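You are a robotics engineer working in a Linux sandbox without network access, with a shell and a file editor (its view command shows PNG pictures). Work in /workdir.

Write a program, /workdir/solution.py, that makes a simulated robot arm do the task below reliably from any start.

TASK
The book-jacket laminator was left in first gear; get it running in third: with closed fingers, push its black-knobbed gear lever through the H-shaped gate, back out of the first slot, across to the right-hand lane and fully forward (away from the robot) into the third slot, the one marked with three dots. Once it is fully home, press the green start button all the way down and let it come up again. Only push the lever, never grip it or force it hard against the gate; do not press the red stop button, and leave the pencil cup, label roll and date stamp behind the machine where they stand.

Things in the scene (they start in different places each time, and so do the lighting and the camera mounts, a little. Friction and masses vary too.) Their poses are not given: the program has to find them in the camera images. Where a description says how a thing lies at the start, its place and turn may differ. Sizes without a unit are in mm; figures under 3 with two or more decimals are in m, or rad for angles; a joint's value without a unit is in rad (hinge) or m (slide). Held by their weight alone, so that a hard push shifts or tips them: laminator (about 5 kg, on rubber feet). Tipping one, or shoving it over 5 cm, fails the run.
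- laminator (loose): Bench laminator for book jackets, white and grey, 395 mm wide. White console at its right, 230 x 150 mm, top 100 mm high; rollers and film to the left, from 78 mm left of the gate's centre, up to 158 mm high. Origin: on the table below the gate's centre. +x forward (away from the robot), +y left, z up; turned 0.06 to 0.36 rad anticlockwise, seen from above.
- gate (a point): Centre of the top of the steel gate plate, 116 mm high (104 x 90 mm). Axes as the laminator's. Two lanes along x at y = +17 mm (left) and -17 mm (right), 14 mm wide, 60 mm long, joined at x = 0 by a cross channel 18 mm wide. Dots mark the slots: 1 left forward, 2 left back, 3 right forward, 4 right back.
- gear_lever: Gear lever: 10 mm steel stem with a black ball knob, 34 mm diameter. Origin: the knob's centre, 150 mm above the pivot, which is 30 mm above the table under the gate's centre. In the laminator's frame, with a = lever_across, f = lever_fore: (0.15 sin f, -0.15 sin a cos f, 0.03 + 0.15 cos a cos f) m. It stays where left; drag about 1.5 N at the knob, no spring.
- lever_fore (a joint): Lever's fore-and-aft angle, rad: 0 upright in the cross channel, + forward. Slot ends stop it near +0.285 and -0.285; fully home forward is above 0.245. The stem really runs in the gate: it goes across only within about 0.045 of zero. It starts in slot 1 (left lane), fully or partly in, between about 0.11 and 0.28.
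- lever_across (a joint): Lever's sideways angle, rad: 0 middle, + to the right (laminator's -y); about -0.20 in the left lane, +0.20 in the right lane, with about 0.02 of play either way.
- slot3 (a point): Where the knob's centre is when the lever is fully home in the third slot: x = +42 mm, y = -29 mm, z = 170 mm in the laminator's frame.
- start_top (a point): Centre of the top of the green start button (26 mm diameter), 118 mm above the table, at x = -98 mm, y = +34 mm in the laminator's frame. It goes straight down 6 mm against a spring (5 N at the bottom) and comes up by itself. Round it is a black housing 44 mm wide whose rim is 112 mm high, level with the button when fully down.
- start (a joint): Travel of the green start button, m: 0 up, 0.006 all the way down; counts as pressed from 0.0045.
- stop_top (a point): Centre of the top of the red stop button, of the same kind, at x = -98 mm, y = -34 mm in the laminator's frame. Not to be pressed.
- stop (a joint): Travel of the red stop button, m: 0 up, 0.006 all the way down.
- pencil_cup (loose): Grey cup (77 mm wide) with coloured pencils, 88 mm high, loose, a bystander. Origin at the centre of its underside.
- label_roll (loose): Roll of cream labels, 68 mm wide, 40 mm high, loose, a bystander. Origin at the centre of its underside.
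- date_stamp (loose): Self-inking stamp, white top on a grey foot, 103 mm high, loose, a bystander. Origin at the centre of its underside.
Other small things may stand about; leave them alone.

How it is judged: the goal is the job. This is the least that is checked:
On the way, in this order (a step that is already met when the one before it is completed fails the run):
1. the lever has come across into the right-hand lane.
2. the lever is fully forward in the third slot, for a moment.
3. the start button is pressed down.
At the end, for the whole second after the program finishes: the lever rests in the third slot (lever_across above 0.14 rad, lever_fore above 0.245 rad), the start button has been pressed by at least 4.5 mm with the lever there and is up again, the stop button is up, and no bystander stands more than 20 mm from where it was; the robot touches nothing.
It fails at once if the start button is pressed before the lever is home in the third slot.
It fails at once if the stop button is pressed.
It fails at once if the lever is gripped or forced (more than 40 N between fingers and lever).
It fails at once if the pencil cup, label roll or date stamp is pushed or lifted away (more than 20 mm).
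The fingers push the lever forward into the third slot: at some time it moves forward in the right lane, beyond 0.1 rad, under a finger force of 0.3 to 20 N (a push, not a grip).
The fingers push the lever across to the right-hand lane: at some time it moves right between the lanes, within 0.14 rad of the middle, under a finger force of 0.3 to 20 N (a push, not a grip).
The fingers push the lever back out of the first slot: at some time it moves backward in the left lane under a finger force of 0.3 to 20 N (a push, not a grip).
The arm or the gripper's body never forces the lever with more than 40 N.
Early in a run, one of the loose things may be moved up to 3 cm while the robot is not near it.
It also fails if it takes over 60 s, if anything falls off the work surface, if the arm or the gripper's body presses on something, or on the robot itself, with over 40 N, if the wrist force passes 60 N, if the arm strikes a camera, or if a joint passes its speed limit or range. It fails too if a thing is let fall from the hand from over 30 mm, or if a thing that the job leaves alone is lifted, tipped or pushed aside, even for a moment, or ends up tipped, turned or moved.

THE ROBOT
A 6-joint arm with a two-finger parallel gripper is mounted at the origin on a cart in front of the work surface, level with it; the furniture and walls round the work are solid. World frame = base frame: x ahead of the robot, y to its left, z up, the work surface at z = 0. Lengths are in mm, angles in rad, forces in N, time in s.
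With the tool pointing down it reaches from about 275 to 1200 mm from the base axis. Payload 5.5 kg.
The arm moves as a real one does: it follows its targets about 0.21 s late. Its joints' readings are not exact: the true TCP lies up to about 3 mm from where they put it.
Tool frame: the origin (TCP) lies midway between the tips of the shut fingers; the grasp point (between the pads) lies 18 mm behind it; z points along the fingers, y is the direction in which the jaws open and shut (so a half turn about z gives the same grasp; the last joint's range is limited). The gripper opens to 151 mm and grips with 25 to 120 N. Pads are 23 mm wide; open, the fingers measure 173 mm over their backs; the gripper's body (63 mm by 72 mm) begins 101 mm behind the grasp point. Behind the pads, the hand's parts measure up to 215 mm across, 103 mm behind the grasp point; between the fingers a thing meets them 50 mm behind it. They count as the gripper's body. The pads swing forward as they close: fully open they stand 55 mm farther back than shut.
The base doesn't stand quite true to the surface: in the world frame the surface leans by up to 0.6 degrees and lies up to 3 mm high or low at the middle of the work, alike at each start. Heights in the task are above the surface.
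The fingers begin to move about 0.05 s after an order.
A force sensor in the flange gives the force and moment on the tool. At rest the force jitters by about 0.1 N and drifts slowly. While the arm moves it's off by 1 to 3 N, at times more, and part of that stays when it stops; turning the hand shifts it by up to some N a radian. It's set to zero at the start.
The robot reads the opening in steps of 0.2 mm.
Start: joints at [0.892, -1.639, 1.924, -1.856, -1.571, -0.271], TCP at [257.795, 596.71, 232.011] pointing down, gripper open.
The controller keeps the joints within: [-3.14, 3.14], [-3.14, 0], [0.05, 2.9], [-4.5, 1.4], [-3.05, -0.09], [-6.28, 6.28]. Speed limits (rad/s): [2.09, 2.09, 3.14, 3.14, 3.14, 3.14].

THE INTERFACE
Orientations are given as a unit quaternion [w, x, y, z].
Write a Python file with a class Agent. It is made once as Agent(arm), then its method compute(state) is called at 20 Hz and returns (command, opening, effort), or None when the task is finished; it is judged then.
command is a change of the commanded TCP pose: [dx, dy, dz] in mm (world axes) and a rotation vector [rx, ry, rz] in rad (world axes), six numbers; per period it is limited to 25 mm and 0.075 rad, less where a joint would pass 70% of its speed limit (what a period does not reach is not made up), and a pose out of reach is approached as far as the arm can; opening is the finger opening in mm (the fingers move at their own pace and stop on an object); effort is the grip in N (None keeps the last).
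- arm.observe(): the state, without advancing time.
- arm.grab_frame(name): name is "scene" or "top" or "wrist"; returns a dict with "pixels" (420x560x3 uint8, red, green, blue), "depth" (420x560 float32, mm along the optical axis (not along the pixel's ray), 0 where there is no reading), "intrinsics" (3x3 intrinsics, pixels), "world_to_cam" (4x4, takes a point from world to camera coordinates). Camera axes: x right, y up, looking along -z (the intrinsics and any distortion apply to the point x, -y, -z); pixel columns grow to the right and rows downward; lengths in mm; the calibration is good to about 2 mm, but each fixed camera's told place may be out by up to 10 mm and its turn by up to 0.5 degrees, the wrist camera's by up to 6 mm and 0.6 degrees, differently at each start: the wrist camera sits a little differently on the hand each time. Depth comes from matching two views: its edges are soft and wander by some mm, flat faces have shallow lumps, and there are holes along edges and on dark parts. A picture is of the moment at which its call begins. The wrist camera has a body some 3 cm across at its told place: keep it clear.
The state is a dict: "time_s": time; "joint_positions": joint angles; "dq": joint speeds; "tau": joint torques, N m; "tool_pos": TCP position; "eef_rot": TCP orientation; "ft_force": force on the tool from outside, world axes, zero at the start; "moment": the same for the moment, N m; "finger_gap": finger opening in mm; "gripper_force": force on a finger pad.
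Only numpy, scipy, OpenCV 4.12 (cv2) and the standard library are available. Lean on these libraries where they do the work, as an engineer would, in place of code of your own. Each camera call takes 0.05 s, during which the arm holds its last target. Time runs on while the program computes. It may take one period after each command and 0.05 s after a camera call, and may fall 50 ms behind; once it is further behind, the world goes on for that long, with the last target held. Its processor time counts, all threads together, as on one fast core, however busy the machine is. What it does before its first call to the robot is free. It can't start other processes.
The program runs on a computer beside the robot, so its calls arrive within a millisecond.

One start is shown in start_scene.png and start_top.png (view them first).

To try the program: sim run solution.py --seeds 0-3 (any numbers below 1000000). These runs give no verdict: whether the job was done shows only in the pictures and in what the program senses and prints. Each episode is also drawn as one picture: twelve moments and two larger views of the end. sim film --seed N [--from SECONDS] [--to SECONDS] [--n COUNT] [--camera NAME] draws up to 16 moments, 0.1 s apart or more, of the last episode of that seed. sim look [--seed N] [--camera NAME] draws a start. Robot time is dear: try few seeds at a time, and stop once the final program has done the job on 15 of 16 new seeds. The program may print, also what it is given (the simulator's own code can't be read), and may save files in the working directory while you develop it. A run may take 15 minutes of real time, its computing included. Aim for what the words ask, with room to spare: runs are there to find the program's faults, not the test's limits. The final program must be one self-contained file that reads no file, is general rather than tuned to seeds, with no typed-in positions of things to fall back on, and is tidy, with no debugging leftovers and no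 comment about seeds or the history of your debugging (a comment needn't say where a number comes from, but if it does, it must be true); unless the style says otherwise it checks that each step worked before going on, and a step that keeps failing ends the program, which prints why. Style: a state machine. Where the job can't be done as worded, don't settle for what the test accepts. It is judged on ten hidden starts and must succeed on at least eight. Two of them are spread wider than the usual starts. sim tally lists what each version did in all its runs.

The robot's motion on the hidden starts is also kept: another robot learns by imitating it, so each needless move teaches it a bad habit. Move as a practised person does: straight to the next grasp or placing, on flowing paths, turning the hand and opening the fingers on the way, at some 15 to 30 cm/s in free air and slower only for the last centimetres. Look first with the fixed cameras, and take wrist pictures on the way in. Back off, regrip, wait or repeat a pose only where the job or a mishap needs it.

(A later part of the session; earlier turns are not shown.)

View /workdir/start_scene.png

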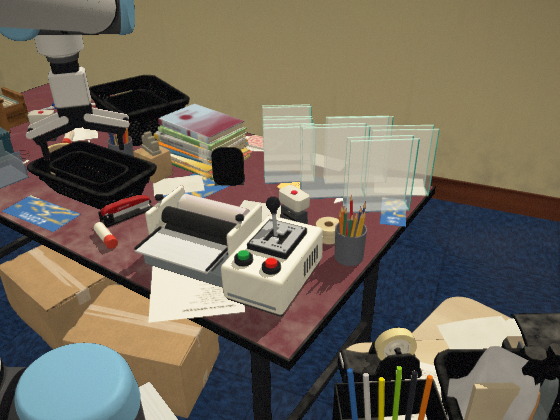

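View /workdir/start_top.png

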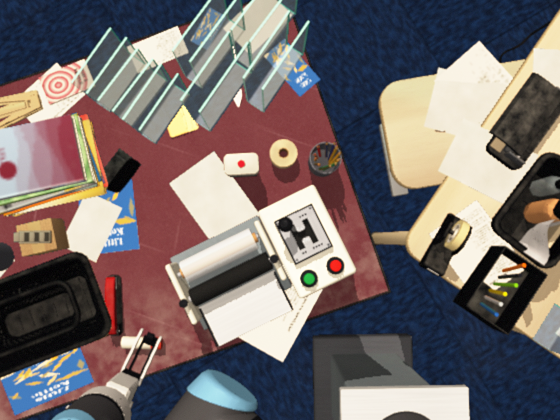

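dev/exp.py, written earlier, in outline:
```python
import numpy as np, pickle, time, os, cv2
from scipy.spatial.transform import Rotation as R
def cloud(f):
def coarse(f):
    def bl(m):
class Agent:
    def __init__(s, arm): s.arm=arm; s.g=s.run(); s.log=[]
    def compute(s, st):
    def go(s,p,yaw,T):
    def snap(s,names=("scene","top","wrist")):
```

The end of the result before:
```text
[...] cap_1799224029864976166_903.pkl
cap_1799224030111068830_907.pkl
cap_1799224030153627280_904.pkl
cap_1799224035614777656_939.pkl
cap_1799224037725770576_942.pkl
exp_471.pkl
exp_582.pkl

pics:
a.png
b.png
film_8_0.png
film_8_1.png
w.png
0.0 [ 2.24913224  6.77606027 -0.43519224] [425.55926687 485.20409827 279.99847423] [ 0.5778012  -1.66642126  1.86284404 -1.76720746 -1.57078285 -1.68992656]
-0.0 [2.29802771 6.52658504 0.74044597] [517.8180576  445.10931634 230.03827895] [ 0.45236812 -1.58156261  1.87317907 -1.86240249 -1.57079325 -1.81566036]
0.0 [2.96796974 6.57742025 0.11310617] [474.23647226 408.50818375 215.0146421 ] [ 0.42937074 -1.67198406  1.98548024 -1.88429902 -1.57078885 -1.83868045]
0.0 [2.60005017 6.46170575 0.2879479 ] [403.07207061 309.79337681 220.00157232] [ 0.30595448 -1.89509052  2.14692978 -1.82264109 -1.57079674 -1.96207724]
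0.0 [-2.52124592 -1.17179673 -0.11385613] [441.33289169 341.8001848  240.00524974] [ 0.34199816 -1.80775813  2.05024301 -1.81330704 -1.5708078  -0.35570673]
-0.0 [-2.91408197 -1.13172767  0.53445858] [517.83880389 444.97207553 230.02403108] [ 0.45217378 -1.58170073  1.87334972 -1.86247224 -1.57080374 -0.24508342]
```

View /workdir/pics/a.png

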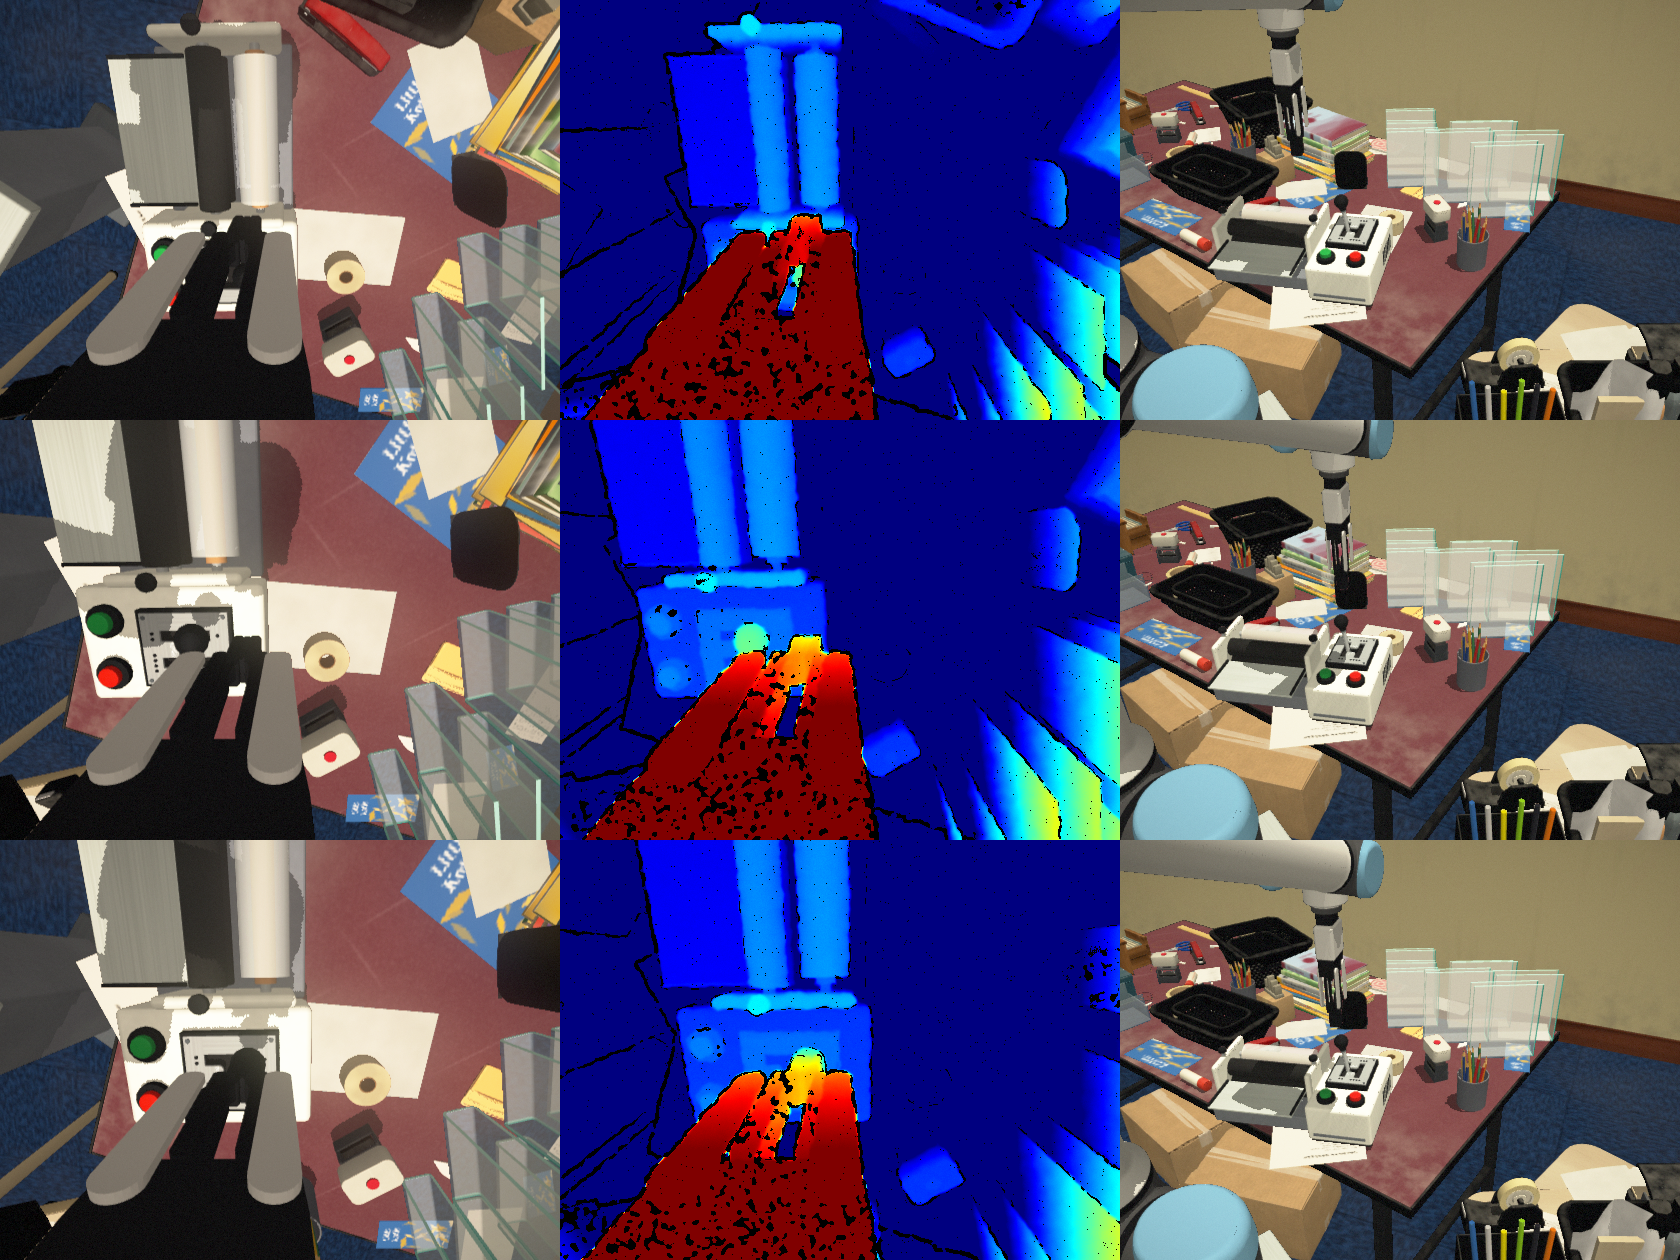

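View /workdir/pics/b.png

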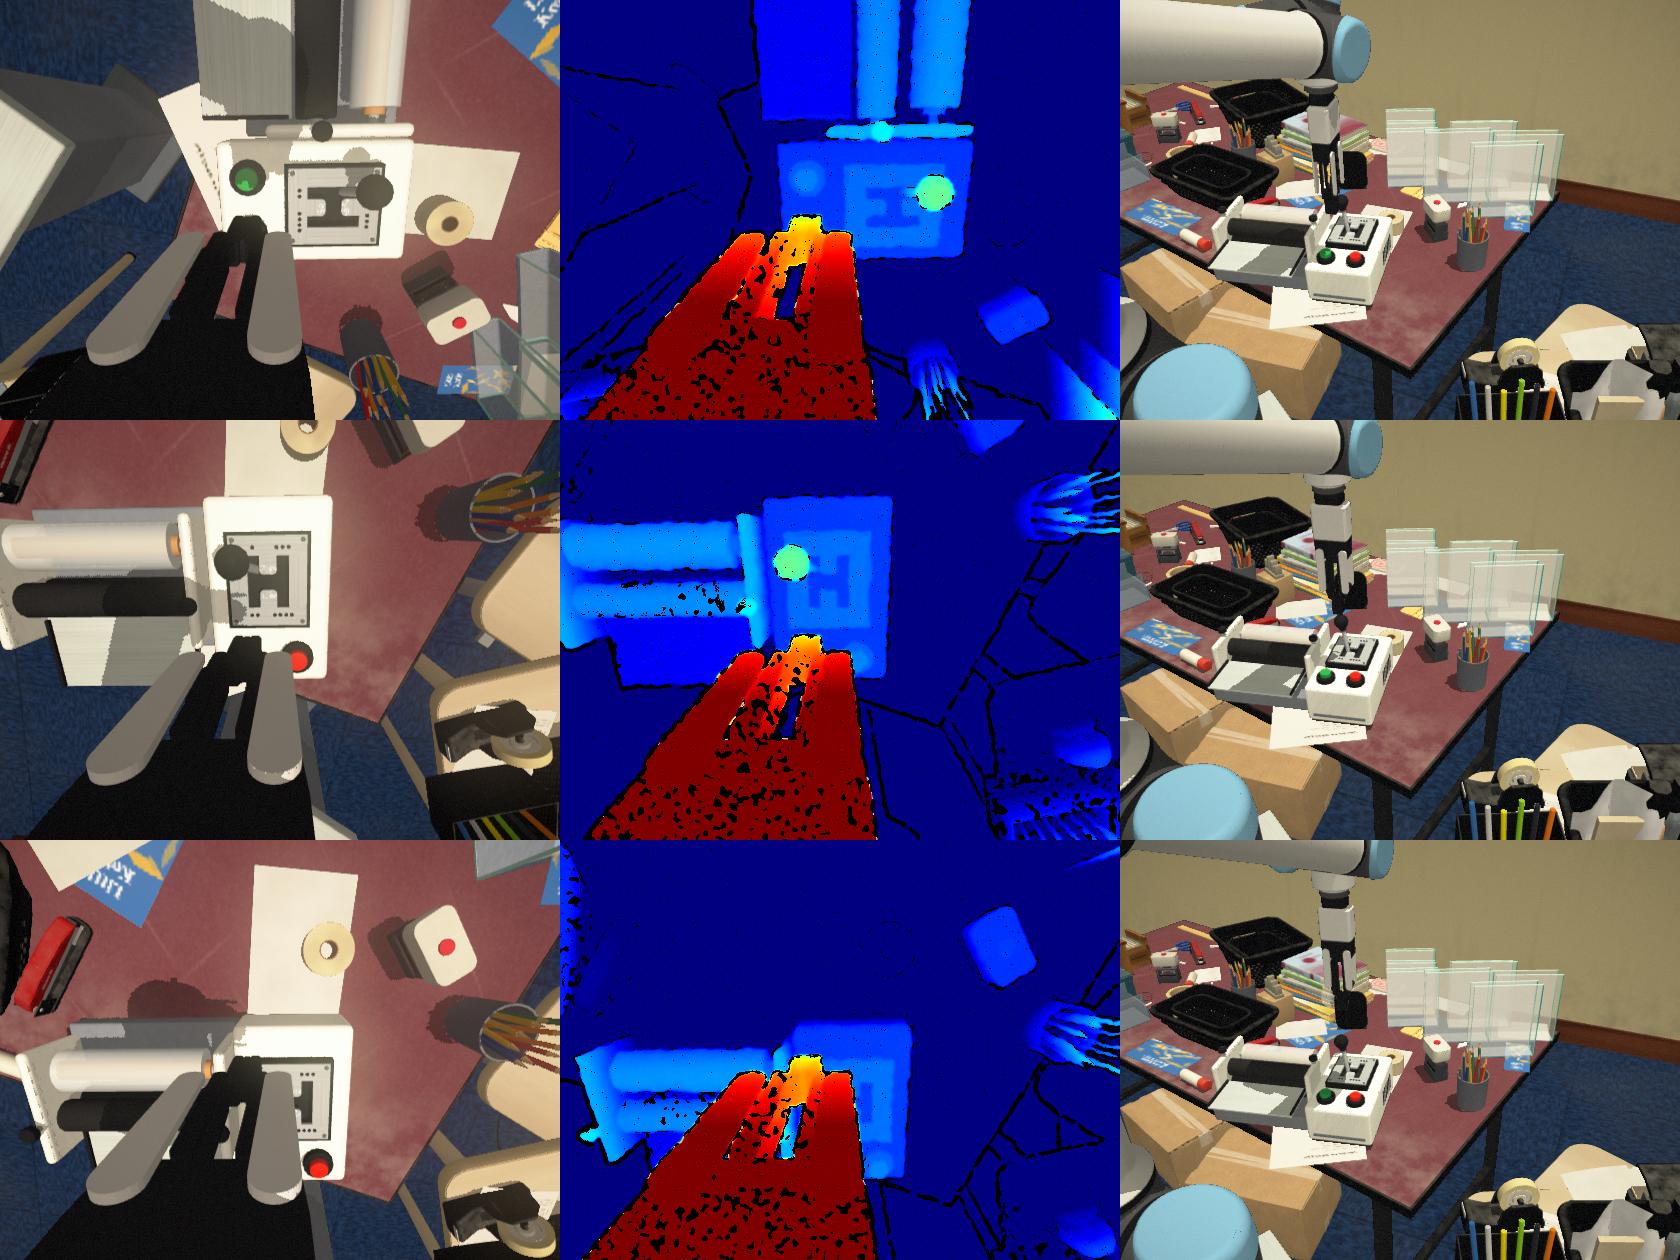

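```bash
cd /workdir; cat > dev/v3.py <<'E'
import pickle,glob,numpy as np,cv2,sys
sys.path.insert(0,'dev')
from exp import cloud,R
def plot(a,b,c,ext,s=4):
    im=np.full((int((ext[3]-ext[2])*s),int((ext[1]-ext[0])*s),3),255,'u1')
    for g in range(-200,200,10):
        col=(120,120,255) if g==0 else (200,220,200)
        x=int((g-ext[0])*s);y=int((ext[3]-g)*s);cv2.line(im,(x,0),(x,2000),col);cv2.line(im,(0,y),(2000,y),col)
    for x,y,k in zip(a,b,c): cv2.circle(im,(int((x-ext[0])*s),int((ext[3]-y)*s)),1,tuple(int(t) for t in k[::-1]),-1)
    return im
rows=[]
for fn in sorted(glob.glob('data/exp*')):
    o,yaw,L=pickle.load(open(fn,'rb'))
    d=L[4];f=d['wrist'];st=d['state'];M=R.from_quat(st['eef_rot'],scalar_first=True).as_matrix()
    P=(cloud(f)-st['tool_pos'])@M;m=(f['depth']>0)&(P[...,2]<15)&(P[...,2]>-110)&(abs(P[...,1])<60)
    T=np.linalg.inv(f['world_to_cam']);print((T[:3,3]-st['tool_pos'])@M, M.T@T[:3,:3])
    p=P[m];c=f['pixels'][m]
    crop=cv2.resize(f['pixels'][190:295,190:305,::-1],(520,520),interpolation=cv2.INTER_NEAREST)
    crop=(255*(crop/255)**.5).astype('u1')
    rows.append(np.hstack([plot(p[:,1],-p[:,2],c,(-60,60,-20,110)),plot(p[:,0],-p[:,2],c,(-60,60,-20,110)),crop]))
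    for d in L[1:]:
        f=d['wrist'];st=d['state'];M=R.from_quat(st['eef_rot'],scalar_first=True).as_matrix()
        P=(cloud(f)-st['tool_pos'])@M;m=(f['depth']>0)&(P[...,2]<-6)&(P[...,2]>-20)&(abs(P[...,1])<25)&(abs(P[...,0])<25);p=P[m]
        print(len(p),np.percentile(p[:,1],[2,50,98]).round(1),np.percentile(p[:,0],[10,50,90]).round(1))
cv2.imwrite('pics/a.png',np.vstack(rows))
rows=[]
for fn in sorted(glob.glob('data/exp*')):
    o,yaw,L=pickle.load(open(fn,'rb'));r=[]
    for i in (4,5):
        f=L[i]['wrist'];P=R.from_rotvec([0,0,-yaw]).apply((cloud(f)-o).reshape(-1,3));c=f['pixels'].reshape(-1,3);m=(f['depth'].ravel()>0)&(P[:,2]>85)&(P[:,2]<205)
        r.append(plot(P[m,0],P[m,1],c[m],(-150,120,-100,120),2.5))
    r.append(plot(P[m,1],P[m,2],c[m]*0,(-100,120,0,220),2.5))
    rows.append(np.hstack(r))
cv2.imwrite('pics/b.png',np.vstack(rows))
E
python3 dev/v3.py
```

View /workdir/pics/a.png

View /workdir/pics/b.png

```text
[  81.35393222   22.52308061 -223.27445053] [[-4.08125644e-04  9.52615008e-01  3.04178368e-01]
 [ 9.99999702e-01  5.88272798e-04 -5.00600929e-04]
 [-6.55819818e-04  3.04178073e-01 -9.52614964e-01]]
152 [-15.5  -5.2   7.1] [5.4 8.5 9.7]
172 [-17.7  -5.2   7.4] [4.9 8.4 9.8]
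168 [-14.7  -4.    7.2] [ 7.2  8.8 10. ]
156 [-18.4  -4.6   6.8] [4.1 8.5 9.3]
157 [-16.7  -5.4   6.8] [6.5 8.7 9.7]
155 [-18.   -5.    7.4] [6.  8.1 9.2]
[  81.36027759   22.53349358 -223.27599703] [[-4.10754577e-04  9.52617348e-01  3.04171038e-01]
 [ 9.99999700e-01  5.90983956e-04 -5.00465515e-04]
 [-6.56512335e-04  3.04170741e-01 -9.52617305e-01]]
106 [-21.6   2.4  12.6] [-0.6  8.3  9.3]
127 [-10.4   2.   13.2] [4.5 8.3 9. ]
127 [-9.2  4.4 12.8] [5.  8.2 8.9]
109 [-13.8   1.2  12.2] [4.3 8.2 9.2]
96 [-22.2   0.5   8.6] [1.4 7.7 8.6]
124 [-11.6   3.2  16. ] [1.1 8.1 8.8]
```

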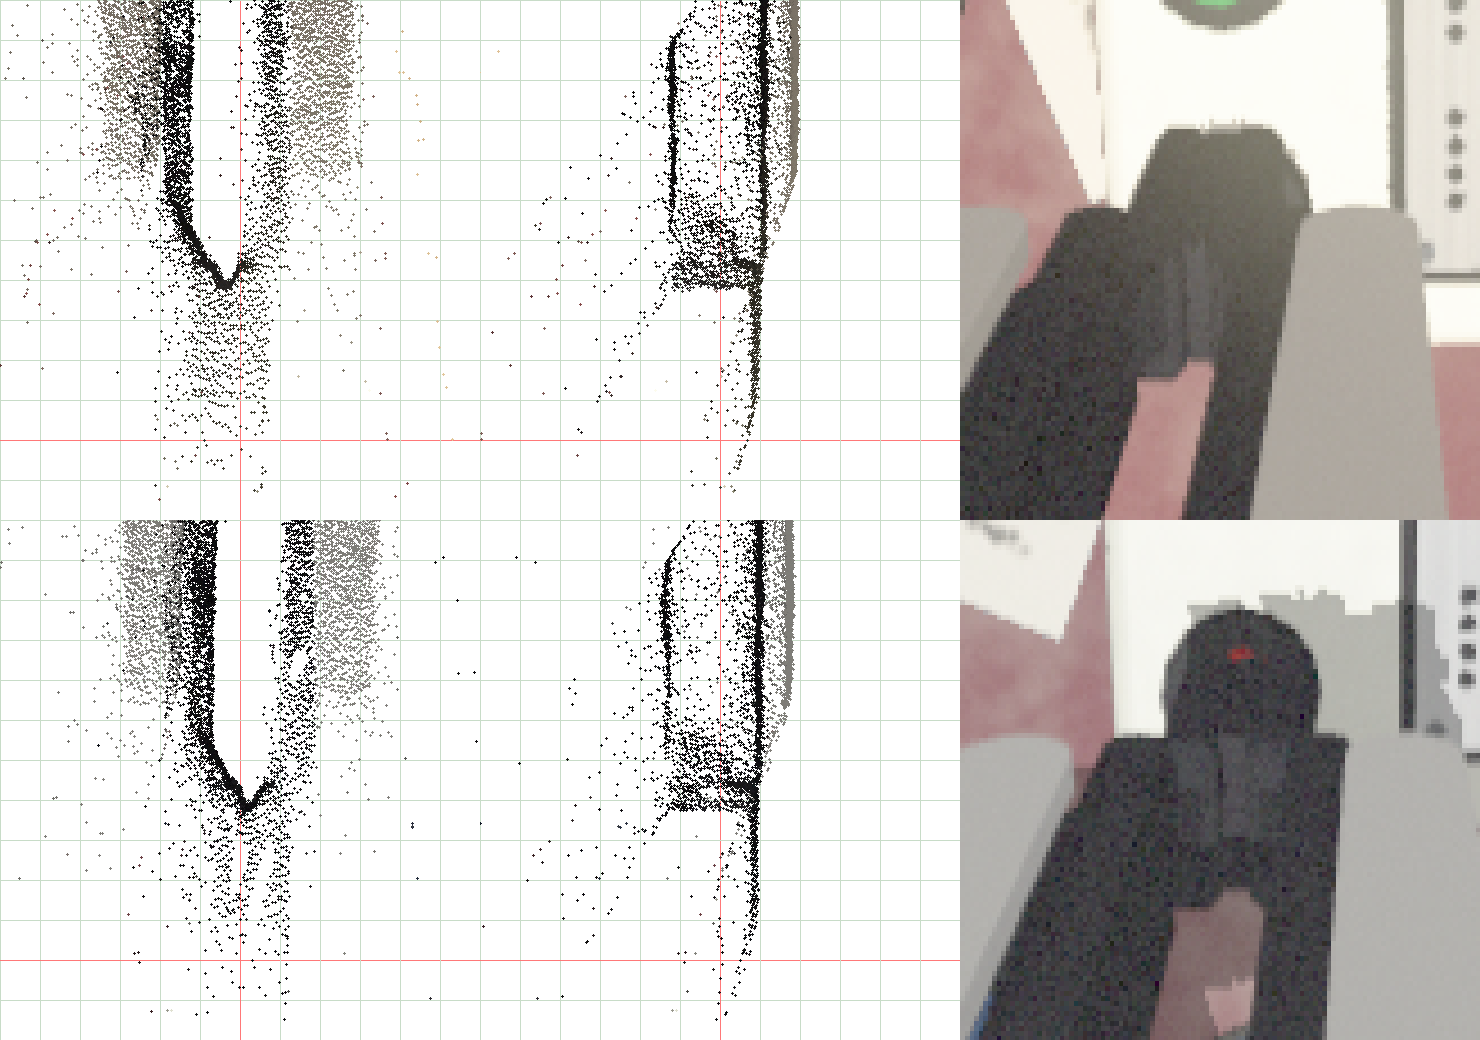

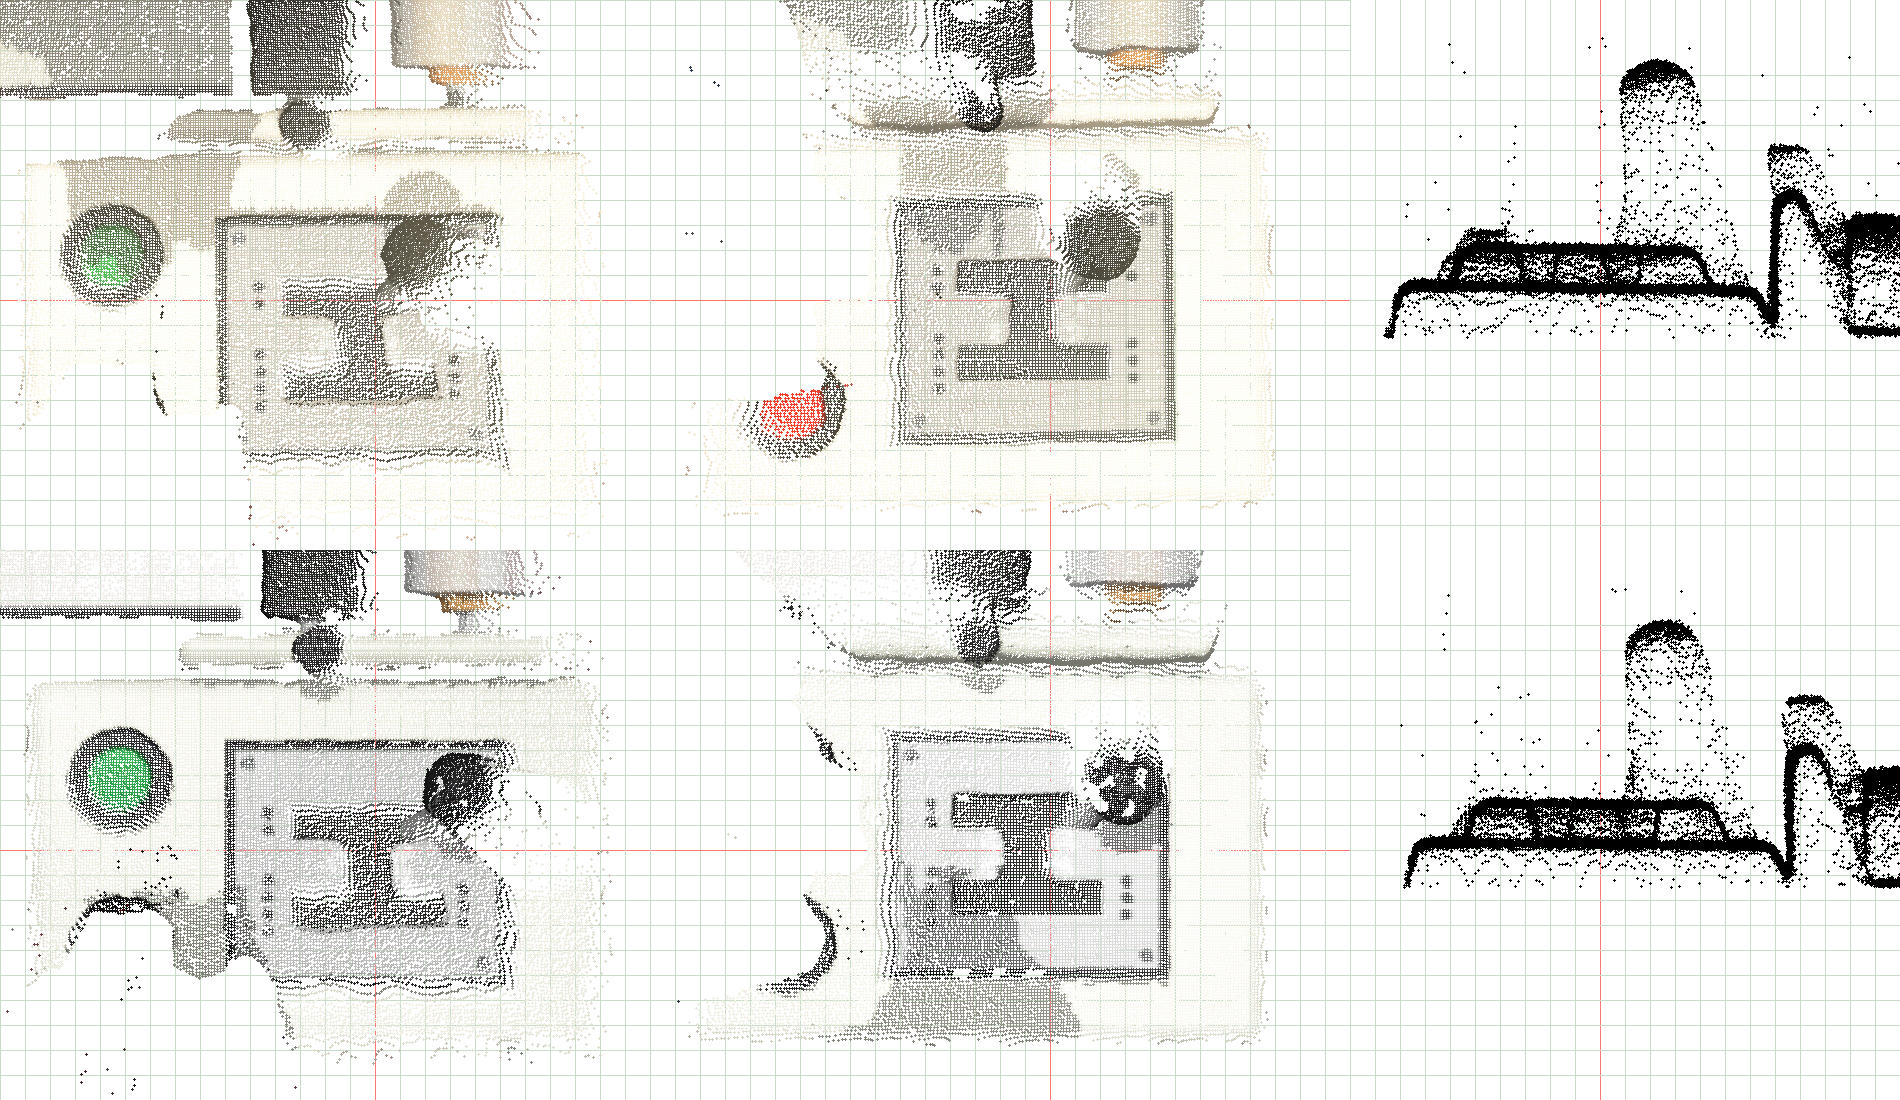

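```bash
cd /workdir; cat > solution.py <<'E'
"""Shift the laminator's gear lever from first to third gear and press its start button.

The shut fingers point down, square to the gate, with the wrist camera on the far side. They
work their way round the knob: push it back from the front, across from the left and home from
the rear. After each push the wrist camera measures the lever, and the next push is chosen from
where it really is. Lengths are in mm, angles in rad, forces in N.
"""
from collections import namedtuple
from dataclasses import dataclass, field

import cv2
import numpy as np
from scipy.interpolate import BSpline
from scipy.optimize import least_squares
from scipy.spatial.transform import Rotation

# The machine, in its own frame.
GATE_Z = 116.0
PIVOT = np.array([0.0, 0.0, 30.0])
LEVER_LENGTH = 150.0
KNOB_RADIUS = 17.0
LANE = 0.20
SLOT_END = 0.285
START_TOP = np.array([-98.0, 34.0, 118.0])
STOP_TOP = np.array([-98.0, -34.0, 118.0])
BUTTON_TRAVEL = 6.0

# The shut hand, in the tool frame.
PAD_HALF = np.array([11.5, 10.5])
LINK_FACE_X = 18.9          # face of the outer finger links on the camera's side
TIP_BELOW_KNOB = 13.0       # so that the flat of the pads meets the ball
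CLEARANCE = 8.0             # between pads and knob while going round it

# What counts as done.
CHANNEL_TOLERANCE = 0.035
IN_RIGHT_LANE = 0.165
HOME = 0.258

# Motion.
PERIOD = 0.05
MAX_STEP, MAX_TURN = 24.0, 0.07
TRAVEL_SPEED, CIRCLE_SPEED, PUSH_SPEED, CREEP_SPEED = 270.0, 150.0, 80.0, 12.0
ACCELERATION = 600.0
TRAVEL_Z = 235.0
GRIP_EFFORT = 25.0
BLOCKED_FORCE = 6.0
PRESS_FORCE = 8.0
COLLISION_FORCE = 30.0

MAX_LOOKS = 6
MAX_PUSHES = 8
MAX_PRESSES = 3
TIME_LIMIT = 55.0

FRONT, LEFT, REAR = 0.0, np.pi / 2, np.pi       # bearing of the fingers from the knob
Lever = namedtuple("Lever", "across fore")
Push = namedtuple("Push", "name side goal")


class Failure(Exception):
    """A step that could not be done; the message says why."""


# ---------------------------------------------------------------- geometry

def yaw_matrix(yaw):
    return Rotation.from_rotvec([0.0, 0.0, yaw]).as_matrix()


def tool_matrix(state):
    return Rotation.from_quat(state["eef_rot"], scalar_first=True).as_matrix()


@dataclass
class Pose:
    """An upright frame in the world."""
    origin: np.ndarray
    yaw: float
    axes: np.ndarray = field(init=False)

    def __post_init__(self):
        self.axes = yaw_matrix(self.yaw)

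    def to_world(self, points):
        return points @ self.axes.T + self.origin

    def to_local(self, points):
        return (points - self.origin) @ self.axes

    def towards(self, other, share):
        return Pose(self.origin + share * (other.origin - self.origin),
                    self.yaw + share * (other.yaw - self.yaw))


def knob_centre(lever):
    a, f = lever
    return PIVOT + LEVER_LENGTH * np.array(
        [np.sin(f), -np.sin(a) * np.cos(f), np.cos(a) * np.cos(f)])


def beside_knob(lever, bearing, gap):
    """TCP position that leaves `gap` between the pads and the knob, on the given side of it."""
    outward = np.array([np.cos(bearing), np.sin(bearing)])
    offset = PAD_HALF * np.clip(2.0 * outward, -1.0, 1.0) + (KNOB_RADIUS + gap) * outward
    return knob_centre(lever) + np.append(offset, -TIP_BELOW_KNOB)


def next_push(lever):
    """The push that the lever needs next, or None if it is home in the third slot."""
    if lever.across >= IN_RIGHT_LANE:
        if lever.fore >= HOME:
            return None
        return Push("home", REAR, Lever(LANE, SLOT_END))
    if abs(lever.fore) <= CHANNEL_TOLERANCE:
        return Push("across", LEFT, Lever(LANE + 0.005, lever.fore))
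    return Push("to the channel", FRONT if lever.fore > 0 else REAR, Lever(lever.across, 0.0))


class Stroke:
    """A smooth curve guided by control points, run through with limited acceleration."""

    def __init__(self, controls, top_speed, speed=0.0, end_speed=0.0):
        degree = min(3, len(controls) - 1)
        knots = np.pad(np.linspace(0, 1, len(controls) - degree + 1), degree, mode="edge")
        self.points = BSpline(knots, np.array(controls), degree)(np.linspace(0, 1, 100))
        self.arc = np.append(0.0, np.linalg.norm(np.diff(self.points, axis=0), axis=1).cumsum())
        self.top_speed, self.speed, self.end_speed = top_speed, speed, end_speed
        self.travelled = 0.0

    @property
    def remaining(self):
        return self.arc[-1] - self.travelled

    @property
    def done(self):
        return self.remaining <= 0.0

    def advance(self, dt):
        change = ACCELERATION * dt
        braking = np.sqrt(self.end_speed ** 2 + change ** 2 / 4
                          + 2 * ACCELERATION * self.remaining) - change / 2
        self.speed = min(self.top_speed, self.speed + change,
                         max(braking, self.end_speed, CREEP_SPEED))
        self.travelled = min(self.arc[-1], self.travelled + self.speed * dt)
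        return np.array([np.interp(self.travelled, self.arc, c) for c in self.points.T])


# ---------------------------------------------------------------- vision

class View:
    """One camera frame, with its geometry."""

    def __init__(self, frame):
        self.pixels, self.depth = frame["pixels"], frame["depth"]
        cam_to_world = np.linalg.inv(frame["world_to_cam"])
        self.eye = cam_to_world[:3, 3]
        self.to_image = frame["intrinsics"] @ np.diag([1, -1, -1]) @ cam_to_world[:3, :3].T
        self.to_ray = np.linalg.inv(self.to_image)
        rows, columns = np.indices(self.depth.shape, dtype=np.float32)
        depth = np.where(self.depth > 0, self.depth, np.nan).astype(np.float32)
        self.scaled = cv2.merge([columns * depth, rows * depth, depth])

    def cloud(self, origin, axes):
        """Every pixel's point in the given frame; NaN where there is no reading."""
        affine = axes.T @ np.column_stack([self.to_ray, self.eye - origin])
        return cv2.transform(self.scaled, affine)

    def on_level(self, pixel, z):
        ray = self.to_ray @ [*pixel, 1.0]
        return self.eye + ray * (z - self.eye[2]) / ray[2]

    def plan_view(self, image, pose, size, interpolation):
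        """`image` as seen from above at gate level, 1 mm a pixel: x by column, y by row."""
        corner = pose.to_world(np.array([-(size // 2), -(size // 2), GATE_Z]))
        homography = self.to_image @ np.column_stack([pose.axes[:, :2], corner - self.eye])
        return cv2.warpPerspective(image, homography, (size, size), borderValue=np.nan,
                                   flags=interpolation | cv2.WARP_INVERSE_MAP)


def in_box(cloud, low, high):
    return cloud[cv2.inRange(cloud, tuple(map(float, low)), tuple(map(float, high))) > 0]


def find_console(view):
    """Rough pose of the machine from its green and red buttons, or None."""
    hue, saturation, value = cv2.split(cv2.cvtColor(view.pixels, cv2.COLOR_RGB2HSV))
    height = view.cloud(np.zeros(3), np.eye(3))[..., 2]
    vivid = (saturation > 110) & (value > 50) & ~(np.abs(height - START_TOP[2]) > 30)

    def buttons(colour):
        _, _, stats, centres = cv2.connectedComponentsWithStats((colour & vivid).astype(np.uint8))
        return [view.on_level(centre, START_TOP[2])
                for (_, _, w, h, area), centre in zip(stats[1:], centres[1:])
                if 30 < area < 300 and max(w, h) < 2 * min(w, h) and area > 0.5 * w * h]

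    spacing = np.linalg.norm(START_TOP - STOP_TOP)
    reds = buttons((hue < 10) | (hue > 172))
    pairs = [(abs(np.linalg.norm(green - red) - spacing), green, red)
             for green in buttons((hue > 45) & (hue < 85)) for red in reds if green[1] > red[1]]
    error, green, red = min(pairs, key=lambda pair: pair[0], default=(np.inf, None, None))
    if error > 10:
        return None
    yaw = np.arctan2(red[0] - green[0], green[1] - red[1])
    return Pose((green + red) / 2 - yaw_matrix(yaw) @ (START_TOP + STOP_TOP) / 2, yaw)


def find_mount_error(view, state):
    """Where the wrist camera sees the shut fingers less where they are (tool frame), or None."""
    links = in_box(view.cloud(state["tool_pos"], tool_matrix(state)),
                   (LINK_FACE_X - 14, -50, -105), (LINK_FACE_X + 12, 50, -72))
    if len(links) < 300:
        return None
    face = links[links[:, 0] > np.percentile(links[:, 0], 90) - 2.0]
    edges = np.percentile(face[:, 1], [3, 97])
    return np.array([np.median(face[:, 0]) - LINK_FACE_X, edges.mean(), 0.0])


def draw_gate():
    """The bright plate with its dark surround and dark H, 1 mm a pixel."""
    y, x = np.abs(np.mgrid[-47:48, -54:55])

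    def box(dx, dy):
        return np.clip(dx + 0.5, 0, 1) * np.clip(dy + 0.5, 0, 1)

    slots = np.maximum(box(30 - x, 7 - np.abs(y - 17)), box(9 - x, 17 - y))
    return (box(52 - x, 45 - y) - slots).astype(np.float32)


GATE_PATTERN = draw_gate()


def find_gate(view, guess):
    """Exact pose of the machine from the gate's pattern near `guess`, or None."""
    size = 221
    grey = cv2.cvtColor(view.pixels, cv2.COLOR_RGB2GRAY).astype(np.float32)
    height = view.cloud(np.array([0.0, 0.0, GATE_Z]), np.eye(3))[..., 2].copy()
    half = np.array(GATE_PATTERN.shape[::-1]) // 2
    window = np.s_[size // 2 - half[1]:size // 2 + half[1] + 1,
                   size // 2 - half[0]:size // 2 + half[0] + 1]

    def flatten(pose):
        """Plan view with shadows divided out, the mask of what nothing hides, and the heights."""
        level = view.plan_view(height, pose, size, cv2.INTER_NEAREST)
        plan = np.nan_to_num(view.plan_view(grey, pose, size, cv2.INTER_LINEAR))
        plan /= cv2.morphologyEx(plan, cv2.MORPH_CLOSE, np.ones((27, 27))) + 1.0
        hidden = ((level > pose.origin[2] + 20) | (plan == 0)).astype(np.uint8)
        clear = cv2.dilate(hidden, np.ones((7, 7))) == 0
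        plan[~clear] = 0.7
        return plan, clear, level

    def match(turn):
        pose = Pose(guess.origin, guess.yaw + turn)
        scores = cv2.matchTemplate(flatten(pose)[0], GATE_PATTERN, cv2.TM_CCOEFF_NORMED)
        _, score, _, corner = cv2.minMaxLoc(scores)
        return score, Pose(pose.to_world(np.append(corner + half - size // 2, 0.0)), pose.yaw)

    _, pose = max(map(match, (-0.1, 0.0, 0.1)), key=lambda found: found[0])
    _, clear, level = flatten(pose)
    plate = level[window][(GATE_PATTERN > 0.9) & clear[window] & np.isfinite(level[window])]
    if len(plate) < 0.5 * GATE_PATTERN.sum():
        return None
    centre = view.on_level(cv2.convertPointsFromHomogeneous(
        (view.to_image @ (pose.origin + [0, 0, GATE_Z] - view.eye))[None]).ravel(),
        GATE_Z + np.median(plate))
    pose = Pose(centre - [0, 0, GATE_Z], pose.yaw)
    plan, clear, _ = flatten(pose)
    warp = np.column_stack([np.eye(2), size // 2 - half]).astype(np.float32)
    try:
        score, warp = cv2.findTransformECC(
            GATE_PATTERN, plan, warp, cv2.MOTION_EUCLIDEAN,
            (cv2.TERM_CRITERIA_COUNT | cv2.TERM_CRITERIA_EPS, 25, 1e-4), clear.astype(np.uint8), 5)
    except cv2.error:
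        return None
    if score < 0.7:
        return None
    shift = warp @ [*half, 1] - size // 2
    return Pose(pose.to_world(np.append(shift, 0.0)), pose.yaw + np.arctan2(warp[1, 0], warp[0, 0]))


def find_lever(view, machine, tcp):
    """The lever's angles from a ball fitted to the knob, or None."""
    points = in_box(view.cloud(machine.origin, machine.axes), (-65, -55, 165), (65, 55, 205))
    on_fingers = np.all(np.abs(points - machine.to_local(tcp))[:, :2] < PAD_HALF + 2, axis=1)
    points = points[~on_fingers | (points[:, 2] < machine.to_local(tcp)[2] - 5)]
    if len(points) < 80:
        return None
    points = points[::len(points) // 500 + 1].astype(float)
    eye = machine.to_local(view.eye)

    def misfit(centre):
        return np.linalg.norm(points - centre[..., None, :], axis=-1) - KNOB_RADIUS

    trials = knob_centre_grid()
    centre = trials[np.argmax((np.abs(misfit(trials)) < 2.5).sum(axis=1))]
    centre = least_squares(misfit, centre, loss="cauchy", f_scale=0.7, max_nfev=20).x
    if np.mean(np.abs(misfit(centre)) < 1.5) < 0.3:
        return None
    # The fit is surer of the knob's direction than of its range, which the lever's length fixes.
    sight = (centre - eye) / np.linalg.norm(centre - eye)
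    excess = np.linalg.norm(centre - PIVOT) - LEVER_LENGTH
    if abs(excess) > 6:
        return None
    x, y, z = centre - PIVOT - sight * excess * LEVER_LENGTH / (sight @ (centre - PIVOT))
    return Lever(np.arctan2(-y, z), np.arctan2(x, np.hypot(y, z)))


def knob_centre_grid():
    return np.array([knob_centre((a, f)) for a in np.linspace(-0.22, 0.22, 13)
                     for f in np.linspace(-0.3, 0.3, 17)])


# ---------------------------------------------------------------- state machine

class Agent:
    """Each state is a method that moves `self.goal` on and returns the state for the next period."""

    def __init__(self, arm):
        self.arm = arm
        self.state = self.locate
        self.now = None             # latest robot state
        self.dt = PERIOD
        self.sent = None            # commanded pose, world frame
        self.goal = None            # wanted TCP position, machine frame
        self.turn = 0.0             # wanted hand yaw, machine frame
        self.machine = None         # machine's pose as last measured
        self.frame = None           # machine's pose as the motion uses it, eased towards that
        self.mount_error = None
        self.lever = Lever(-LANE, SLOT_END)
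        self.stroke = None
        self.push = None
        self.side = FRONT
        self.checked = False        # lever measured since it was last pushed
        self.force_zero = np.zeros(3)
        self.looks = self.pushes = self.presses = 0

    def compute(self, state):
        if self.now is not None:
            self.dt = min(state["time_s"] - self.now["time_s"], 2 * PERIOD)
        self.now = state
        try:
            if state["time_s"] > TIME_LIMIT:
                raise Failure("out of time")
            self.state = self.state()
        except Failure as why:
            print(f"Giving up: {why}.")
            return None
        if self.state is None:
            print("Third gear is in and the start button has been pressed.")
            return None
        return self.command(), 0.0, GRIP_EFFORT

    def command(self):
        if self.frame is None:
            return np.zeros(6)
        self.frame = self.frame.towards(self.machine, min(1.0, self.dt / 0.15))
        step = self.frame.to_world(self.goal) - self.sent.origin
        step *= MAX_STEP / max(np.linalg.norm(step), MAX_STEP)
        turn = np.clip(self.frame.yaw + self.turn - self.sent.yaw, -MAX_TURN, MAX_TURN)
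        self.sent = Pose(self.sent.origin + step, self.sent.yaw + turn)
        return np.array([*step, 0.0, 0.0, turn])

    # ---- senses

    @property
    def tcp(self):
        return self.frame.to_local(self.now["tool_pos"])

    @property
    def lag(self):
        return np.linalg.norm(self.tcp - self.goal)

    def resistance(self, direction):
        return -(self.now["ft_force"] - self.force_zero) @ self.frame.axes @ direction

    def look(self, what):
        """Wrist view, corrected for the camera's mounting once that is known."""
        self.looks += 1
        if self.looks > MAX_LOOKS:
            raise Failure(f"the wrist camera cannot find {what}")
        state = self.arm.observe()
        view = View(self.arm.grab_frame("wrist"))
        if self.mount_error is None and state["finger_gap"] < 1.0:
            self.mount_error = find_mount_error(view, state)
        if self.mount_error is not None:
            view.eye = view.eye - tool_matrix(state) @ self.mount_error
        return view, state["tool_pos"]

    # ---- states

    def locate(self):
        """Find the machine with a fixed camera and set off for the front of the knob."""
        self.looks += 1
        self.machine = find_console(View(self.arm.grab_frame("top" if self.looks % 2 else "scene")))
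        if self.machine is None:
            if self.looks >= MAX_LOOKS:
                raise Failure("the fixed cameras cannot find the two buttons")
            return self.locate
        self.frame, self.looks = self.machine, 0
        x_axis = tool_matrix(self.now)[:, 0]
        self.sent = Pose(self.now["tool_pos"], np.arctan2(x_axis[1], x_axis[0]))
        self.goal = self.tcp
        self.start_turn = self.turn = self.sent.yaw - self.frame.yaw
        lookout = np.array([60.0, 100.0, TRAVEL_Z - 10])
        self.stroke = Stroke([self.goal, lookout + [-35.0, 80.0, 15.0], lookout],
                             TRAVEL_SPEED, end_speed=100.0)
        return self.approach()

    def approach(self):
        """Travel over the machine while the hand turns and shuts; measure it on the way in."""
        self.goal = self.stroke.advance(self.dt)
        share = self.stroke.travelled / self.stroke.arc[-1]
        self.turn = self.start_turn * (1 + np.cos(np.pi * share)) / 2
        if not self.stroke.done or self.now["finger_gap"] >= 1.0:
            return self.approach
        view, tcp = self.look("the gate and the knob")
        machine = find_gate(view, self.machine) if self.mount_error is not None else None
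        lever = find_lever(view, machine, tcp) if machine else None
        if lever is None:
            return self.approach
        self.seen = machine
        self.machine = Pose(machine.origin * [1, 1, 0], machine.yaw)
        self.lever, self.checked, self.looks = lever, True, 0
        self.push = next_push(lever)
        station = beside_knob(lever, FRONT, CLEARANCE)
        self.stroke = Stroke([self.goal, station + [14.0, 25.0, 50.0], station + [14.0, 0.0, 0.0], station],
                             CIRCLE_SPEED, self.stroke.speed, PUSH_SPEED / 2)
        return self.go_round

    def go_round(self):
        """Move to the side of the knob from which the next push is made."""
        self.goal = self.stroke.advance(self.dt)
        if not self.stroke.done:
            return self.go_round
        return self.start_push() if self.checked else self.check_lever

    def check_lever(self):
        """Measure the lever and go on with whatever it needs next."""
        if self.lag > 8.0:
            return self.check_lever
        view, tcp = self.look("the knob")
        lever = find_lever(view, self.seen, tcp)
        if lever is None:
            return self.check_lever
        self.lever, self.checked, self.looks = lever, True, 0
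        self.push = next_push(lever)
        if self.push is None:
            return self.start_for_button()
        return self.start_push() if self.push.side == self.side else self.start_round()

    def start_round(self):
        bearings = np.linspace(self.side, self.push.side, 7)
        stations = [beside_knob(self.lever, bearing, CLEARANCE) for bearing in bearings]
        self.stroke = Stroke([self.goal, *stations], CIRCLE_SPEED)
        self.side = self.push.side
        return self.go_round

    def start_push(self):
        self.pushes += 1
        if self.pushes > MAX_PUSHES:
            raise Failure(f"the lever will not go {self.push.name}")
        course = np.linspace(self.lever, self.push.goal, 5)[1:]
        self.stroke = Stroke([self.goal, *(beside_knob(lever, self.side, 0.0) for lever in course)],
                             PUSH_SPEED, self.stroke.speed)
        self.force_zero = self.now["ft_force"]
        return self.push_lever()

    def push_lever(self):
        """Push the knob along its course, slowly at the end, and stop if the gate resists."""
        direction = -np.array([np.cos(self.side), np.sin(self.side), 0.0])
        self.stroke.top_speed = np.clip(5.0 * self.stroke.remaining, CREEP_SPEED, PUSH_SPEED)
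        self.goal = self.stroke.advance(self.dt)
        blocked = self.resistance(direction) > BLOCKED_FORCE
        if blocked:
            self.goal = self.tcp - direction
        elif not self.stroke.done or self.lag > 0.8:
            return self.push_lever
        self.lever, self.checked = self.push.goal, False
        self.push = next_push(self.lever)
        return self.check_lever if self.push is None else self.start_round()

    def start_for_button(self):
        above = START_TOP + [0.0, 0.0, 8.0]
        self.stroke = Stroke([self.goal, self.goal + [-40.0, 0.0, 5.0], above + [0.0, 0.0, 40.0], above],
                             TRAVEL_SPEED, end_speed=CREEP_SPEED)
        return self.go_to_button

    def go_to_button(self):
        self.goal = self.stroke.advance(self.dt)
        if not self.stroke.done:
            return self.go_to_button
        return self.press

    def press(self):
        """Lower the fingers until the button bottoms."""
        if self.tcp[2] > START_TOP[2] + 8.0:
            self.force_zero = self.now["ft_force"]
        if self.resistance(np.array([0.0, 0.0, -1.0])) > PRESS_FORCE:
            self.goal = self.tcp
            self.stroke = Stroke([self.goal, self.goal + [0.0, 0.0, 50.0]], CIRCLE_SPEED)
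            return self.release
        self.goal = self.goal - [0.0, 0.0, CREEP_SPEED * self.dt]
        if self.goal[2] < START_TOP[2] - BUTTON_TRAVEL - 12:
            raise Failure("the start button is not under the fingers")
        return self.press

    def release(self):
        self.goal = self.stroke.advance(self.dt)
        if not self.stroke.done or self.lag > 2.0:
            return self.release
        return None
E
cat > dev/log.py <<'E'
import sys,pickle,time,numpy as np
sys.path.insert(0,'/workdir')
import solution as S
class Arm:
    def __init__(s,a,o): s.a=a;s.o=o
    def observe(s): return s.a.observe()
    def grab_frame(s,n):
        st=s.a.observe();f=s.a.grab_frame(n);s.o.frames.append((n,st,f));return f
class Agent(S.Agent):
    def __init__(s,arm):
        s.frames=[];s.rows=[];super().__init__(Arm(arm,s));s.last=None
    def compute(s,st):
        n=len(s.frames);t=time.process_time();r=super().compute(st);t=time.process_time()-t
        name=s.state.__name__ if s.state else None
        if s.frame is not None: s.rows.append(dict(t=st['time_s'],state=name,goal=s.goal.copy(),tcp=s.tcp,F=st['ft_force']@s.frame.axes,gap=st['finger_gap'],world=st['tool_pos']))
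        if name!=s.last or len(s.frames)>n: print(f"{st['time_s']:.2f} {name} {'LOOK' if len(s.frames)>n else ''} cpu{t*1e3:.0f} lever",np.round(s.lever,3), s.tcp.round(1) if s.frame else '')
        s.last=name
        if r is None:
            s.arm.grab_frame('wrist')
            print('machine',s.machine.origin.round(1),round(s.machine.yaw,3),'mount',s.mount_error)
            pickle.dump(dict(frames=s.frames,rows=s.rows,machine=(s.machine.origin,s.machine.yaw),mount=s.mount_error),open(f'/workdir/data/run_{int(s.machine.origin[0])}_{int(s.machine.origin[1])}.pkl','wb'))
        return r
E
cat > dev/t1.py <<'E'
import sys,pickle,glob,time,numpy as np
sys.path.insert(0,'/workdir')
from solution import *
for fn in sorted(glob.glob('data/cap*')):
    d=pickle.load(open(fn,'rb'))
    for n in('top','scene'):
        t=time.process_time();p=find_console(View(d[n]));print(n,p and (p.origin.round(1),round(p.yaw,3)),round(time.process_time()-t,3),end=' | ')
    print()
for fn in sorted(glob.glob('data/exp*')):
    o,yaw,L=pickle.load(open(fn,'rb'))
    for d in L[1:]:
        t=time.process_time();v=View(d['wrist']);st=d['state'];e=find_mount_error(v,st);v.eye=v.eye-tool_matrix(st)@e
        t1=time.process_time();g=find_gate(v,Pose(o+[20,-20,0],yaw+.05));t2=time.process_time();l=g and find_lever(v,g,st['tool_pos']);t3=time.process_time()
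        print(e.round(1),g and (g.origin.round(1),round(g.yaw,3)),l and np.round(l,3),np.round([t1-t,t2-t1,t3-t2],3))
E
python3 dev/t1.py
```

```text
top (array([589.8, 326.7,   0. ]), np.float64(0.262)) 0.099 | scene (array([576.1, 332.1,   0. ]), np.float64(0.275)) 0.014 | 
top (array([582.4, 231.6,   0. ]), np.float64(-0.132)) 0.015 | scene (array([581.6, 232.9,   0. ]), np.float64(-0.154)) 0.014 | 
top (array([488.3, 296.2,  -0. ]), np.float64(0.544)) 0.013 | scene (array([479.8, 300.1,   0. ]), np.float64(0.576)) 0.012 | 
top (array([471.3, 368.4,   0. ]), np.float64(0.708)) 0.013 | scene (array([477. , 354.4,   0. ]), np.float64(0.74)) 0.011 | 
top (array([593.2, 316.9,   0. ]), np.float64(0.399)) 0.011 | scene (array([593. , 312.7,   0. ]), np.float64(0.383)) 0.01 | 
top (array([529.5, 261.8,   0. ]), np.float64(-0.118)) 0.014 | scene (array([525.3, 256.2,   0. ]), np.float64(-0.093)) 0.011 | 
[-0.2 -3.5  0. ] None None [0.033 0.015 0.   ]
[-0.2 -3.5  0. ] None None [0.005 0.011 0.   ]
[-0.3 -3.5  0. ] None None [0.005 0.011 0.   ]
[-0.2 -3.2  0. ] (array([478.1, 353.9,   4.2]), np.float64(0.709)) [-0.212  0.173] [0.004 0.025 0.015]
[-0.3 -3.6  0. ] (array([475.4, 355. ,   4.5]), np.float64(0.715)) [-0.213  0.177] [0.004 0.021 0.012]
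[-0.4 -3.5  0. ] None None [0.005 0.012 0.   ]
[-1.6  2.   0. ] None None [0.004 0.011 0.   ]
[-1.7  1.8  0. ] (array([576.3, 229.3,   3.4]), np.float64(-0.12)) [-0.197  0.269] [0.004 0.024 0.011]
[-1.7  2.1  0. ] None None [0.004 0.011 0.   ]
[-1.6  2.2  0. ] (array([576.2, 229.7,   1.7]), np.float64(-0.116)) [-0.193  0.267] [0.004 0.026 0.013]
[-1.6  2.   0. ] (array([575.8, 233.3,   2.3]), np.float64(-0.122)) [-0.192  0.256] [0.004 0.021 0.012]
[-1.7  2.1  0. ] None None [0.004 0.012 0.   ]
```

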